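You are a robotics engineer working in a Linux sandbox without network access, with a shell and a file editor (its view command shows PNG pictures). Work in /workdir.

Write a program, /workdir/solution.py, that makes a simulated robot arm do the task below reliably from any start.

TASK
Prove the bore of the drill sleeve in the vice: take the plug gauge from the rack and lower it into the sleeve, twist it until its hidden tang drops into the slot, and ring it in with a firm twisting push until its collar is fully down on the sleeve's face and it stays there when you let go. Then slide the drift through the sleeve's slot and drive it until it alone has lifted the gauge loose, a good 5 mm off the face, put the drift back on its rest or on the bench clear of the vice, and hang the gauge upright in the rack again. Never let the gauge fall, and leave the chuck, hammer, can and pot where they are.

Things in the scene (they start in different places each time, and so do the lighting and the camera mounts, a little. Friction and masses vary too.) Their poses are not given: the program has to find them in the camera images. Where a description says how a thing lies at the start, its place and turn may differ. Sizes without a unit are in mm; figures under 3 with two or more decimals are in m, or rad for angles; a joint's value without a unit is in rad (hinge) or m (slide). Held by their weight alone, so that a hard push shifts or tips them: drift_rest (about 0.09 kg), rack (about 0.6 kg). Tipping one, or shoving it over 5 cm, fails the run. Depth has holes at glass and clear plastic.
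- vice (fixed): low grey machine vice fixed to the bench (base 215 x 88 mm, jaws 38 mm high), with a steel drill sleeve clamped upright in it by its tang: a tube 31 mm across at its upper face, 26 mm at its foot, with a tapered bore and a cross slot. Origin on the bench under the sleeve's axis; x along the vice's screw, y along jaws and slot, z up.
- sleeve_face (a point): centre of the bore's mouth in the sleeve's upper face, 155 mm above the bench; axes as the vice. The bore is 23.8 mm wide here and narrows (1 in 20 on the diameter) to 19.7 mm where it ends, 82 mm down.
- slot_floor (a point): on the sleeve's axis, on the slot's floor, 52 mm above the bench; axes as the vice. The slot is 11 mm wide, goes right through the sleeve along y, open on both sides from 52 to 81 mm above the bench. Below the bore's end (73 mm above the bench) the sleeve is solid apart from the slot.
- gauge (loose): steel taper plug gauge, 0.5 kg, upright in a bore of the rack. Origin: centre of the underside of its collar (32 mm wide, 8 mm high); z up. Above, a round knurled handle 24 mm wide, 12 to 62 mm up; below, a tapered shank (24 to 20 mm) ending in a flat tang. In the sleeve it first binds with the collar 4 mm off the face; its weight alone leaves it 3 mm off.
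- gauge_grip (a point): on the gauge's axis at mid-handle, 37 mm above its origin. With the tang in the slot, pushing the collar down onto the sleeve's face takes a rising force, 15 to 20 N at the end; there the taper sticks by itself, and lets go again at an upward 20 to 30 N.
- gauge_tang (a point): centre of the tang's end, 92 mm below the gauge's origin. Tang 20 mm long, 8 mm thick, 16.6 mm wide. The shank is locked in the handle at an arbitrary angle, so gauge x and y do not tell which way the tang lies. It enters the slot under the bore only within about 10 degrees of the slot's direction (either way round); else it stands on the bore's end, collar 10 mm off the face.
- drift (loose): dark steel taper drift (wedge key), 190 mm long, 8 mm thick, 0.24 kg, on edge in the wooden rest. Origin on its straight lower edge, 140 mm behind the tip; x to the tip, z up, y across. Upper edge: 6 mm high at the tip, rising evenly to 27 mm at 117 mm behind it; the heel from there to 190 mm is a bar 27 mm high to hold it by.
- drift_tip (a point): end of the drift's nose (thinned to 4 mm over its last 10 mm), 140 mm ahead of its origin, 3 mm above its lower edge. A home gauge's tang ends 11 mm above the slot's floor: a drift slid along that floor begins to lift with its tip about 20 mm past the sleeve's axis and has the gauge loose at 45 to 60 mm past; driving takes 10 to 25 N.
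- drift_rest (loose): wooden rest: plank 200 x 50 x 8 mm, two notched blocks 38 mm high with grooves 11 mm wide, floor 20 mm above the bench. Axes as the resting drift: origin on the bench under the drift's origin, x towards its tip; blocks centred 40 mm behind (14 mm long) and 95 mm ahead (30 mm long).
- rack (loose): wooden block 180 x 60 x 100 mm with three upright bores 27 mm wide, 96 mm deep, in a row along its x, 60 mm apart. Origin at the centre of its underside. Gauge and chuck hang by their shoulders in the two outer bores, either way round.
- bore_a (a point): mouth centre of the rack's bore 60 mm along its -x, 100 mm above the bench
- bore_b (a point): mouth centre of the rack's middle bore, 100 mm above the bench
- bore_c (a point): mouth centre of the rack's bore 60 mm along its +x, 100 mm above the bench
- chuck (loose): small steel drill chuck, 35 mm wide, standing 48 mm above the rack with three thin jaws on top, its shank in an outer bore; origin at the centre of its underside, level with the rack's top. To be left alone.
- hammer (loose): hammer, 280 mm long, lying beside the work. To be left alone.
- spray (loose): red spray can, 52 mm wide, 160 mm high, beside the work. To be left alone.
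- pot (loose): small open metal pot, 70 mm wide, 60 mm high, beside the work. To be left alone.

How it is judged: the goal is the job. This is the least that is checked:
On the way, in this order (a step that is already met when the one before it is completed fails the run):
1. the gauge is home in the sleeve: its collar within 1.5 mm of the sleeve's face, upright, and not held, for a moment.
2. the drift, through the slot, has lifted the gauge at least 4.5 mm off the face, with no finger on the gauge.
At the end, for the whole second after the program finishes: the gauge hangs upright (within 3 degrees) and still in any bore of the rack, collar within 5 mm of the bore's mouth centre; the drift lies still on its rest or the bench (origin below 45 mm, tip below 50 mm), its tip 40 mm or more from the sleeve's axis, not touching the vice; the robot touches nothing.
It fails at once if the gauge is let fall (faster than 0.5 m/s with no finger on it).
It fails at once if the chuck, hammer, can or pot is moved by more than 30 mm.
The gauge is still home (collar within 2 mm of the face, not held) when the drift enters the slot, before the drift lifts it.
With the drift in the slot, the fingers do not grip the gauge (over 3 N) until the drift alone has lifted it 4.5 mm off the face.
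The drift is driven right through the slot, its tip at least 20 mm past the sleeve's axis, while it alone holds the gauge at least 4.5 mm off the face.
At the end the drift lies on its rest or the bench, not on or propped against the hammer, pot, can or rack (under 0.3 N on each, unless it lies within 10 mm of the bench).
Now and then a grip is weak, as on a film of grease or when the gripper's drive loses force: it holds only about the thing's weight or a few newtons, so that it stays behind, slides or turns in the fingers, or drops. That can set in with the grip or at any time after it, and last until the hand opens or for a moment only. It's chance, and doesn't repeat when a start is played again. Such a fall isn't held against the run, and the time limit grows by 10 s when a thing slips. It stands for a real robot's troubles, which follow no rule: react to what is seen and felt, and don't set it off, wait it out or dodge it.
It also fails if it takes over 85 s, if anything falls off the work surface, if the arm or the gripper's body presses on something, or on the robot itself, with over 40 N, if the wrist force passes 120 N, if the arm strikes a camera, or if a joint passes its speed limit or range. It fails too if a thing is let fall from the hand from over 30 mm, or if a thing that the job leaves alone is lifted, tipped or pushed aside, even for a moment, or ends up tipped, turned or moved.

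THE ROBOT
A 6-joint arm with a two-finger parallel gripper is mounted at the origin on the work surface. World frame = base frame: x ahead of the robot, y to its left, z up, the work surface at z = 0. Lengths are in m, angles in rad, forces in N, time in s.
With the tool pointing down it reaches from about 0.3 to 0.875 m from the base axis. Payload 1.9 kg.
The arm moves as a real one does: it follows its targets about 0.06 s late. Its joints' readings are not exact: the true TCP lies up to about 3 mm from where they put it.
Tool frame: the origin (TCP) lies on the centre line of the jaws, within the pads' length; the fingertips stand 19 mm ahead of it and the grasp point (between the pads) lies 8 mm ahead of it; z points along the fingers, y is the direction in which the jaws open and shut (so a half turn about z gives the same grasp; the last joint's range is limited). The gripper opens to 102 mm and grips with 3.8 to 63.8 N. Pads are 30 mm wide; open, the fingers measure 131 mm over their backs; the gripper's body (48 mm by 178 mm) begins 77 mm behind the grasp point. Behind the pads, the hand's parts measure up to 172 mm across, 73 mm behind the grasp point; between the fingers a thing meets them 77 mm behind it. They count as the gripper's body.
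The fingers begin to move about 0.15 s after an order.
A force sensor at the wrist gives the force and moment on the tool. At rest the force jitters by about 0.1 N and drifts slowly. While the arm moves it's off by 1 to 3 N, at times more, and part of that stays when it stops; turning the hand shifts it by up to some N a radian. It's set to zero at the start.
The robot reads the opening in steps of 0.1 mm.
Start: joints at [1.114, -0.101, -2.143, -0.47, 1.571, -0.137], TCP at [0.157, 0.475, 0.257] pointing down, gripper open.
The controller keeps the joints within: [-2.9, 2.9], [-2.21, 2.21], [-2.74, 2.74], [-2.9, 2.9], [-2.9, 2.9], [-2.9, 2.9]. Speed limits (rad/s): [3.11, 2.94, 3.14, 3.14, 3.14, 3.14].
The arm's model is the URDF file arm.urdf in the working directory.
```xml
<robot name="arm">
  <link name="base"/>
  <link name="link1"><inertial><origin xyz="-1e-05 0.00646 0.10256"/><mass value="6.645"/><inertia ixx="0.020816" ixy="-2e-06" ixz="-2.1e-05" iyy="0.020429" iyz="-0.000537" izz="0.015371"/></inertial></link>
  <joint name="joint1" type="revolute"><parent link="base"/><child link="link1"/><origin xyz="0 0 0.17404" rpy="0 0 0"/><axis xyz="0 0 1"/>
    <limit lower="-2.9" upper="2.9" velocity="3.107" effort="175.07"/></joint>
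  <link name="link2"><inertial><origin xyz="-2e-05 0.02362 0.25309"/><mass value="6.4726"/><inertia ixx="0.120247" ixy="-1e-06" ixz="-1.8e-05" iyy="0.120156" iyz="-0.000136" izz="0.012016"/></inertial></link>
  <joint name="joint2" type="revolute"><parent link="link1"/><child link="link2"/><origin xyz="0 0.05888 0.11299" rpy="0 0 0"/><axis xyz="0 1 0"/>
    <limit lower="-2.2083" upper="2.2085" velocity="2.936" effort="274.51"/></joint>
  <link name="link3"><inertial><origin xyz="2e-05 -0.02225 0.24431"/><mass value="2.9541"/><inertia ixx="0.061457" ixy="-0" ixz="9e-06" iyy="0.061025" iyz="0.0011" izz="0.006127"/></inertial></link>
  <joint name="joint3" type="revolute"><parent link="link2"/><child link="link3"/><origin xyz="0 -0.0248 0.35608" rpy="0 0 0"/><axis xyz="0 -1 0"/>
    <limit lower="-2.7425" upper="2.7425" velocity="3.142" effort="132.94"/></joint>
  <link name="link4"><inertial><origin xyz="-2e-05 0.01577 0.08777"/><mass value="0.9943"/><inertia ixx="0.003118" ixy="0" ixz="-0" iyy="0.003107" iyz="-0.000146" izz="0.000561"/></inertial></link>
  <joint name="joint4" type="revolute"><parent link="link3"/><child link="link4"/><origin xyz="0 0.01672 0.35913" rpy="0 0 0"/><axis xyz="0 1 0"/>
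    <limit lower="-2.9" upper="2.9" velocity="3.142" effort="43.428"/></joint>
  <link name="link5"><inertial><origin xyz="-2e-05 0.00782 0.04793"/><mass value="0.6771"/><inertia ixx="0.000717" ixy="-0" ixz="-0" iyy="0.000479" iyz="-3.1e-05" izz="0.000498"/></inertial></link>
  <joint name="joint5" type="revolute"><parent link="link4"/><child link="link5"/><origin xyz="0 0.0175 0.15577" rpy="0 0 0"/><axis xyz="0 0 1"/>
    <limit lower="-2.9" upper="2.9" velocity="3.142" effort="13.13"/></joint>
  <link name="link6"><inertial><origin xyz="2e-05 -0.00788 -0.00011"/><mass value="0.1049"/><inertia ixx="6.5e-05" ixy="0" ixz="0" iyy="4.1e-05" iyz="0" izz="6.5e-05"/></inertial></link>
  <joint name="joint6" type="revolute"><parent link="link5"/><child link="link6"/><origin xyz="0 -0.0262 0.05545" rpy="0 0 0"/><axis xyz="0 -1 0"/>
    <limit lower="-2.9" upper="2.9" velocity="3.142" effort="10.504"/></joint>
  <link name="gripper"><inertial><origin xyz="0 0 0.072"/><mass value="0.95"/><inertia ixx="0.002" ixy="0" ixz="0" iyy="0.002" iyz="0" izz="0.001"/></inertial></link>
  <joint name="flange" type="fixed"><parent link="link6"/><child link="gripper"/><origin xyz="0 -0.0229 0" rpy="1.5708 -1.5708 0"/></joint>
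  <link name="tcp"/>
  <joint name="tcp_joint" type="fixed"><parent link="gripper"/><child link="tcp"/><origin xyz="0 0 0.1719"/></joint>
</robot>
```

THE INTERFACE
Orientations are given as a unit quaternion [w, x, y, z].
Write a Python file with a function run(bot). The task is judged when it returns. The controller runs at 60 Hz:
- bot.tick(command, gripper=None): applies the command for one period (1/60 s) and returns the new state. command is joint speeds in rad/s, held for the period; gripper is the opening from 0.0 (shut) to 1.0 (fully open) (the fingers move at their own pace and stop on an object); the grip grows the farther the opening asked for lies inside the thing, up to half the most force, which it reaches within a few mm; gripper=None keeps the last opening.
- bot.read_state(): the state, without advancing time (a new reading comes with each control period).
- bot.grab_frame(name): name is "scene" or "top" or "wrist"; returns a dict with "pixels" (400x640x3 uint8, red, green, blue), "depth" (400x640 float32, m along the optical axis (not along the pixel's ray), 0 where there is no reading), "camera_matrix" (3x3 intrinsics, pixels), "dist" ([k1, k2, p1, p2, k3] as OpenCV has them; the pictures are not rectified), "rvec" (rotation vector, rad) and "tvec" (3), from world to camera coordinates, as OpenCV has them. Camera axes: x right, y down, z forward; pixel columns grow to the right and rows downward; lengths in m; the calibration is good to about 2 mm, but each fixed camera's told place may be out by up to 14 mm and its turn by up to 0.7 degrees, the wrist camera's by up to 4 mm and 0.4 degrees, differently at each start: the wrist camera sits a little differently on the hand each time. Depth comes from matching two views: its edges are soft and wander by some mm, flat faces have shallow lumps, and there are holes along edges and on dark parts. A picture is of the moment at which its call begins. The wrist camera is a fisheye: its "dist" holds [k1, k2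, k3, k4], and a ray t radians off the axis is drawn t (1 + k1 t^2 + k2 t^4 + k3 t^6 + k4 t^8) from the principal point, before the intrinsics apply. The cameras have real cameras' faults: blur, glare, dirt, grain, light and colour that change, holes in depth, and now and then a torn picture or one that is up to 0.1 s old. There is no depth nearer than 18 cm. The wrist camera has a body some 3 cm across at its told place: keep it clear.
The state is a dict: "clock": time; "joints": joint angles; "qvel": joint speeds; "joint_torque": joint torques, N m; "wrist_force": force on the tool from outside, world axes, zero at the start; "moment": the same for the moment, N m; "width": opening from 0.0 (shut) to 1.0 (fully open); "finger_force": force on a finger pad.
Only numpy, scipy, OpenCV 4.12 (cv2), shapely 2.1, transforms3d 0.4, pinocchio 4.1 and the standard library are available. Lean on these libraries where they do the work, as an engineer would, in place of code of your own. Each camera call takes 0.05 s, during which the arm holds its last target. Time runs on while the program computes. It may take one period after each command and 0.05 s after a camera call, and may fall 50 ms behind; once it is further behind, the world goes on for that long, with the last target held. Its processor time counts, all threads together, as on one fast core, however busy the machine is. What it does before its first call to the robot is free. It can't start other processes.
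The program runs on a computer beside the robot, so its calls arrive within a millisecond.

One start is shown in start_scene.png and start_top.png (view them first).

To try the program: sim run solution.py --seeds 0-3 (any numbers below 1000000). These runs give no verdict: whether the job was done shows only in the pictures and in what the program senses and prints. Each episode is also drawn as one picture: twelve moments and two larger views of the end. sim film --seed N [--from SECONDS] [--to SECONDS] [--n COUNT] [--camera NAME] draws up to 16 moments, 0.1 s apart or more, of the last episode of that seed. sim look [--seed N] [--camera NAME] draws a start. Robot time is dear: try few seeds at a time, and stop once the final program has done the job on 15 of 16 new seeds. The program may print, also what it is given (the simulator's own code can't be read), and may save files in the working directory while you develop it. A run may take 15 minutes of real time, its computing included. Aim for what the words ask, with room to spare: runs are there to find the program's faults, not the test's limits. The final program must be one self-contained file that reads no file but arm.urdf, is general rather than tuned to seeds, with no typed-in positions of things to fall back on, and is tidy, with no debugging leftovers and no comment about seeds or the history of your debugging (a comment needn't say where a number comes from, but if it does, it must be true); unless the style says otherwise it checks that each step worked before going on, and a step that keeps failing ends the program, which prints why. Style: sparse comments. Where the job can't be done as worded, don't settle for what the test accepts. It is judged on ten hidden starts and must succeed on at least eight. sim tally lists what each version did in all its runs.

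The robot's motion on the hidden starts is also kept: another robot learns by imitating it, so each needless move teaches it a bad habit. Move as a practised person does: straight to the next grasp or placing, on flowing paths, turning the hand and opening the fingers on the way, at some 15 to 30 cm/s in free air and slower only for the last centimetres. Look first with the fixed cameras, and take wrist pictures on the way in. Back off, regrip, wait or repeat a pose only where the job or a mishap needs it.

View /workdir/start_scene.png

View /workdir/start_top.png

```bash
cd /workdir; ls -la; sim --help; sim run --help; sim look --help; sim film --help; nproc; python3 -V; python3 -c "import matplotlib"
```

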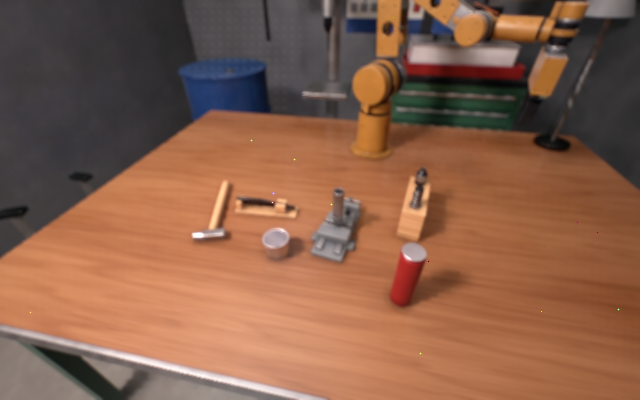

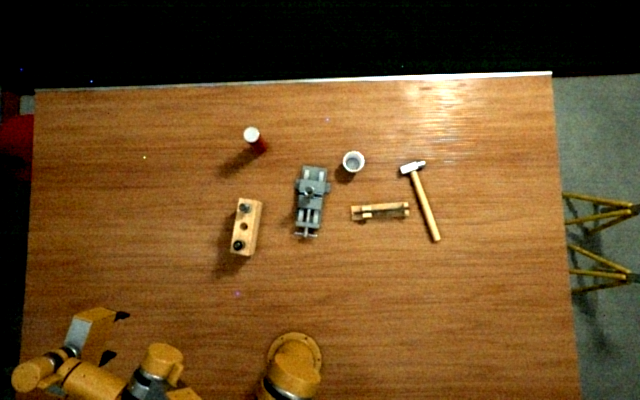

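```text
total 572
drwxr-xr-x  3 agent agent   4096 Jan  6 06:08 .
drwxr-xr-x 23 root  root    4096 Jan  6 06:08 ..
-rw-r--r--  1 agent agent   3054 Jan  1  1970 arm.urdf
drwxr-xr-x  2 agent agent   4096 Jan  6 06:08 pics
-rw-r--r--  1 agent agent 243238 Jan  1  1970 start_scene.png
-rw-r--r--  1 agent agent 320916 Jan  1  1970 start_top.png
usage: sim [-h] {run,look,film,tally} ...

positional arguments:
  {run,look,film,tally}

options:
  -h, --help            show this help message and exit
usage: sim run [-h] [--seeds SEEDS] [--film] program

positional arguments:
  program

options:
  -h, --help     show this help message and exit
  --seeds SEEDS
  --film
usage: sim look [-h] [--seed SEED] [--camera CAMERA]

options:
  -h, --help       show this help message and exit
  --seed SEED
  --camera CAMERA
usage: sim film [-h] [--seed SEED] [--from START] [--to STOP] [--n N]
                [--camera CAMERA]

options:
  -h, --help       show this help message and exit
  --seed SEED
  --from START
  --to STOP
  --n N
  --camera CAMERA
4
Python 3.13.15
Traceback (most recent call last):
  File "<string>", line 1, in <module>
    import matplotlib
ModuleNotFoundError: No module named 'matplotlib'
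```

```bash
cd /workdir; mkdir -p dev data; cat > dev/grab.py <<'E'
import numpy as np, pickle, time, glob
def run(bot):
    s=bot.read_state(); print(s)
    out={'s':s}
    for n in ['scene','top','wrist']:
        out[n]=[bot.grab_frame(n) for _ in range(3)]
        f=out[n][0]
        print(n,f['camera_matrix'],f['dist'],f['rvec'],f['tvec'])
    k=len(glob.glob('data/g*.pkl'))
    pickle.dump(out,open(f'data/g{time.time():.3f}.pkl','wb'))
E
time sim run dev/grab.py --seeds 0-7; ls data pics; sim tally
```

```text
seed 0: ran (1.75 s)
  peaks (forces smoothed over 0.04 s; joint_speed as a share of its limit): {'wrist_N': 0.02, 'joint_speed': 0.0}
  printed:
    {'clock': 0.0, 'joints': array([ 1.11397093, -0.1009177 , -2.14336066, -0.46978328,  1.57079919,
           -0.1370762 ]), 'qvel': array([ 0.00118814, -0.00056771, -0.00261514, -0.00092425, -0.00189809,
           -0.00051635]), 'joint_torque': array([ 2.41243099e-02, -1.55598333e+01,  1.93183048e+01, -4.52721856e+00,
           -3.30932846e-03,  1.20097482e-02]), 'wrist_force': array([0., 0., 0.]), 'moment': array([-5.29362701e-05, -7.44830232e-04,  4.50555553e-04]), 'finger_force': 0.0, 'width': 0.9996861514319342}
    scene [[280.59259259   0.         319.5       ]
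     [  0.         280.59259259 199.5       ]
     [  0.           0.           1.        ]] [ 0.003  -0.0001  0.      0.      0.    ] [ 1.52053456  1.85433028 -0.90133051] [ 0.22628627 -0.21732647  1.26792458]
    top [[363.35555556   0.         319.5       ]
     [  0.         363.35555556 199.5       ]
     [  0.           0.           1.        ]] [-0.05  0.06  0.    0.    0.  ] [ 2.17639924 -2.16484497  0.10456543] [-0.12445143  0.56293956  1.21690042]
    wrist [[255.42857143   0.         319.5       ]
     [  0.         256.28571429 199.5       ]
     [  0.           0.           1.        ]] [-0.0314 -0.0143  0.      0.    ] [-2.85718522  0.46101101  0.05666118] [0.02013941 0.45193038 0.53721026]
seed 1: ran (1.75 s)
  peaks (forces smoothed over 0.04 s; joint_speed as a share of its limit): {'wrist_N': 0.02, 'joint_speed': 0.0}
  printed:
    {'clock': 0.0, 'joints': array([ 1.11400646, -0.10088514, -2.14341021, -0.46981865,  1.57080923,
           -0.13698223]), 'qvel': array([-6.35434006e-04,  7.17788814e-04, -2.22620317e-03,  6.35162983e-05,
            3.17635547e-03,  1.78458639e-03]), 'joint_torque': array([  0.03062853, -15.5991643 ,  19.33314964,  -4.52276429,
             0.02983471,   0.0279433 ]), 'wrist_force': array([0., 0., 0.]), 'moment': array([0.00863301, 0.00575501, 0.00325301]), 'finger_force': 0.0, 'width': 0.9996861514319342}
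    scene [[280.59259259   0.         319.5       ]
     [  0.         280.59259259 199.5       ]
     [  0.           0.           1.        ]] [ 0.003  -0.0001  0.      0.      0.    ] [ 1.53609798  1.91633293 -0.90585176] [ 0.25543501 -0.27131527  1.23688741]
    top [[363.35555556   0.         319.5       ]
     [  0.         363.35555556 199.5       ]
     [  0.           0.           1.        ]] [-0.05  0.06  0.    0.    0.  ] [ 2.19525412 -2.16119974  0.13215002] [-0.13122023  0.55366574  1.18896293]
    wrist [[255.42857143   0.         319.5       ]
     [  0.         256.28571429 199.5       ]
     [  0.           0.           1.        ]] [-0.0314 -0.0143  0.      0.    ] [-2.85718522  0.46101101  0.05666118] [0.02013845 0.45192936 0.53721385]
seed 2: ran (1.75 s)
  peaks (forces smoothed over 0.04 s; joint_speed as a share of its limit): {'wrist_N': 0.02, 'joint_speed': 0.0}
  printed:
    {'clock': 0.0, 'joints': array([ 1.11405428, -0.10088393, -2.14338736, -0.4697866 ,  1.57077057,
           -0.13695373]), 'qvel': array([-0.00096428, -0.00092865,  0.0017026 ,  0.00112472,  0.00189859,
           -0.00245538]), 'joint_torque': array([ 2.42320591e-02, -1.56256030e+01,  1.93171326e+01, -4.52781649e+00,
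           -5.87758142e-04, -2.15930990e-02]), 'wrist_force': array([0., 0., 0.]), 'moment': array([-0.00013253,  0.00125419,  0.00094577]), 'finger_force': 0.0, 'width': 0.9996861514319342}
    scene [[280.59259259   0.         319.5       ]
     [  0.         280.59259259 199.5       ]
     [  0.           0.           1.        ]] [ 0.003  -0.0001  0.      0.      0.    ] [ 1.49101788  1.89152618 -0.90256339] [ 0.22161068 -0.21734272  1.23496761]
    top [[363.35555556   0.         319.5       ]
     [  0.         363.35555556 199.5       ]
     [  0.           0.           1.        ]] [-0.05  0.06  0.    0.    0.  ] [ 2.15472541 -2.15573309  0.07068946] [-0.09167597  0.55762013  1.20630817]
    wrist [[255.42857143   0.         319.5       ]
     [  0.         256.28571429 199.5       ]
     [  0.           0.           1.        ]] [-0.0314 -0.0143  0.      0.    ] [-2.85718522  0.46101101  0.05666118] [0.02013736 0.45192434 0.53721698]
seed 3: ran (1.75 s)
  peaks (forces smoothed over 0.04 s; joint_speed as a share of its limit): {'wrist_N': 0.02, 'joint_speed': 0.0}
  printed:
    {'clock': 0.0, 'joints': array([ 1.11401982, -0.10089032, -2.14342284, -0.46979063,  1.57085704,
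           -0.13700095]), 'qvel': array([-0.00139856,  0.0015705 ,  0.00031425,  0.00164965, -0.00022023,
           -0.00183611]), 'joint_torque': array([-8.71570063e-04, -1.56700227e+01,  1.93103755e+01, -4.49416665e+00,
            1.35658914e-02, -4.28895731e-03]), 'wrist_force': array([0., 0., 0.]), 'moment': array([-0.00679629,  0.00106449,  0.00518098]), 'finger_force': 0.0, 'width': 0.9996861514319342}
    scene [[280.59259259   0.         319.5       ]
     [  0.         280.59259259 199.5       ]
     [  0.           0.           1.        ]] [ 0.003  -0.0001  0.      0.      0.    ] [ 1.48358149  1.89321663 -0.95430422] [ 0.26295936 -0.20443714  1.24773797]
    top [[363.35555556   0.         319.5       ]
     [  0.         363.35555556 199.5       ]
     [  0.           0.           1.        ]] [-0.05  0.06  0.    0.    0.  ] [ 2.20819801 -2.174855    0.06181598] [-0.14141568  0.53549674  1.2541576 ]
    wrist [[255.42857143   0.         319.5       ]
     [  0.         256.28571429 199.5       ]
     [  0.           0.           1.        ]] [-0.0314 -0.0143  0.      0.    ] [-2.85718522  0.46101101  0.05666118] [0.02013883 0.45192813 0.53721205]
seed 4: ran (1.75 s)
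  peaks (forces smoothed over 0.04 s; joint_speed as a share of its limit): {'wrist_N': 0.02, 'joint_speed': 0.0}
  printed:
    {'clock': 0.0, 'joints': array([ 1.11401483, -0.10088365, -2.14339739, -0.46976215,  1.57081664,
           -0.13700337]), 'qvel': array([-0.00041874,  0.00087738, -0.00072441, -0.00100382, -0.0009164 ,
            0.00011093]), 'joint_torque': array([ 1.90012878e-02, -1.56488748e+01,  1.93102411e+01, -4.51592218e+00,
           -2.74113943e-02, -1.64008677e-02]), 'wrist_force': array([0., 0., 0.]), 'moment': array([ 0.00120561, -0.00225489,  0.01055177]), 'finger_force': 0.0, 'width': 0.9996861514319342}
    scene [[280.59259259   0.         319.5       ]
     [  0.         280.59259259 199.5       ]
     [  0.           0.           1.        ]] [ 0.003  -0.0001  0.      0.      0.    ] [ 1.45620763  1.83415809 -0.96250462] [ 0.23771902 -0.14881181  1.281709  ]
    top [[363.35555556   0.         319.5       ]
     [  0.         363.35555556 199.5       ]
     [  0.           0.           1.        ]] [-0.05  0.06  0.    0.    0.  ] [ 2.13478724 -2.2058082   0.10227275] [-0.11024927  0.57373445  1.21243401]
    wrist [[255.42857143   0.         319.5       ]
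     [  0.         256.28571429 199.5       ]
     [  0.           0.           1.        ]] [-0.0314 -0.0143  0.      0.    ] [-2.85718522  0.46101101  0.05666118] [0.02013839 0.45193084 0.53721445]
seed 5: ran (1.75 s)
  peaks (forces smoothed over 0.04 s; joint_speed as a share of its limit): {'wrist_N': 0.02, 'joint_speed': 0.0}
  printed:
    {'clock': 0.0, 'joints': array([ 1.1140225 , -0.10092132, -2.14340663, -0.46984481,  1.57082339,
           -0.13704801]), 'qvel': array([ 0.00058603,  0.00303601, -0.00125997, -0.00218038,  0.00111346,
           -0.00055781]), 'joint_torque': array([ 2.19680851e-02, -1.57038468e+01,  1.92801991e+01, -4.50209788e+00,
           -3.54615176e-02,  1.39761764e-02]), 'wrist_force': array([0., 0., 0.]), 'moment': array([-0.01015493, -0.0035716 , -0.00086636]), 'finger_force': 0.0, 'width': 0.9996861514319342}
    scene [[280.59259259   0.         319.5       ]
     [  0.         280.59259259 199.5       ]
     [  0.           0.           1.        ]] [ 0.003  -0.0001  0.      0.      0.    ] [ 1.48325905  1.87355528 -0.95776235] [ 0.26320494 -0.19894208  1.27536274]
    top [[363.35555556   0.         319.5       ]
     [  0.         363.35555556 199.5       ]
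     [  0.           0.           1.        ]] [-0.05  0.06  0.    0.    0.  ] [ 2.16538086 -2.19157954  0.10479413] [-0.12544179  0.55334537  1.22633706]
    wrist [[255.42857143   0.         319.5       ]
     [  0.         256.28571429 199.5       ]
     [  0.           0.           1.        ]] [-0.0314 -0.0143  0.      0.    ] [-2.85718522  0.46101101  0.05666118] [0.02013799 0.45192476 0.5372146 ]
seed 6: ran (1.75 s)
  peaks (forces smoothed over 0.04 s; joint_speed as a share of its limit): {'wrist_N': 0.02, 'joint_speed': 0.0}
  printed:
    {'clock': 0.0, 'joints': array([ 1.11396774, -0.10092715, -2.14340791, -0.46980587,  1.57075877,
           -0.13695986]), 'qvel': array([-0.00155611,  0.00252651,  0.00021993, -0.00121204, -0.0005441 ,
            0.00030766]), 'joint_torque': array([ 9.67458830e-03, -1.56520405e+01,  1.93151481e+01, -4.48781442e+00,
            2.81172054e-02,  1.34242249e-02]), 'wrist_force': array([0., 0., 0.]), 'moment': array([ 0.00125603, -0.00679584,  0.00468598]), 'finger_force': 0.0, 'width': 0.9996861514319342}
    scene [[280.59259259   0.         319.5       ]
     [  0.         280.59259259 199.5       ]
     [  0.           0.           1.        ]] [ 0.003  -0.0001  0.      0.      0.    ] [ 1.48611867  1.89558111 -0.91954058] [ 0.24277308 -0.21679413  1.27047411]
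    top [[363.35555556   0.         319.5       ]
     [  0.         363.35555556 199.5       ]
     [  0.           0.           1.        ]] [-0.05  0.06  0.    0.    0.  ] [ 2.19180648 -2.14288283  0.14639635] [-0.14715634  0.56951925  1.18264847]
    wrist [[255.42857143   0.         319.5       ]
     [  0.         256.28571429 199.5       ]
     [  0.           0.           1.        ]] [-0.0314 -0.0143  0.      0.    ] [-2.85718522  0.46101101  0.05666118] [0.0201386  0.45192919 0.53721322]
seed 7: ran (1.75 s)
  peaks (forces smoothed over 0.04 s; joint_speed as a share of its limit): {'wrist_N': 0.02, 'joint_speed': 0.0}
  printed:
    {'clock': 0.0, 'joints': array([ 1.11398076, -0.10088243, -2.14341548, -0.46985845,  1.57081692,
           -0.1370365 ]), 'qvel': array([-0.00118209,  0.00035254,  0.000165  ,  0.00041075,  0.00248733,
           -0.00204066]), 'joint_torque': array([ 1.82224715e-02, -1.56182240e+01,  1.92908374e+01, -4.45921027e+00,
           -2.35700352e-02, -4.16994402e-02]), 'wrist_force': array([0., 0., 0.]), 'moment': array([ 0.00800839, -0.00279138, -0.00739417]), 'finger_force': 0.0, 'width': 0.9996861514319342}
    scene [[280.59259259   0.         319.5       ]
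     [  0.         280.59259259 199.5       ]
     [  0.           0.           1.        ]] [ 0.003  -0.0001  0.      0.      0.    ] [ 1.54344554  1.85568005 -0.92755875] [ 0.22700138 -0.23515821  1.22570331]
    top [[363.35555556   0.         319.5       ]
     [  0.         363.35555556 199.5       ]
     [  0.           0.           1.        ]] [-0.05  0.06  0.    0.    0.  ] [ 2.18638578 -2.11613822  0.11461216] [-0.1221856   0.55944098  1.19452902]
    wrist [[255.42857143   0.         319.5       ]
     [  0.         256.28571429 199.5       ]
     [  0.           0.           1.        ]] [-0.0314 -0.0143  0.      0.    ] [-2.85718522  0.46101101  0.05666118] [0.02013774 0.45193001 0.53721683]
8 run
data:
g1799215750.660.pkl
g1799215752.096.pkl
g1799215752.194.pkl
g1799215752.433.pkl
g1799215772.128.pkl
g1799215772.862.pkl
g1799215772.876.pkl
g1799215773.898.pkl

pics:
version 1, dev/grab.py: 8 runs, on seeds 0-7; peak wrist force 0 N, highest fall 0 mm, largest shift of a thing to be left alone 0 mm
The program as it stands hasn't run.

real	0m50.812s
user	0m0.040s
sys	0m0.008s
```

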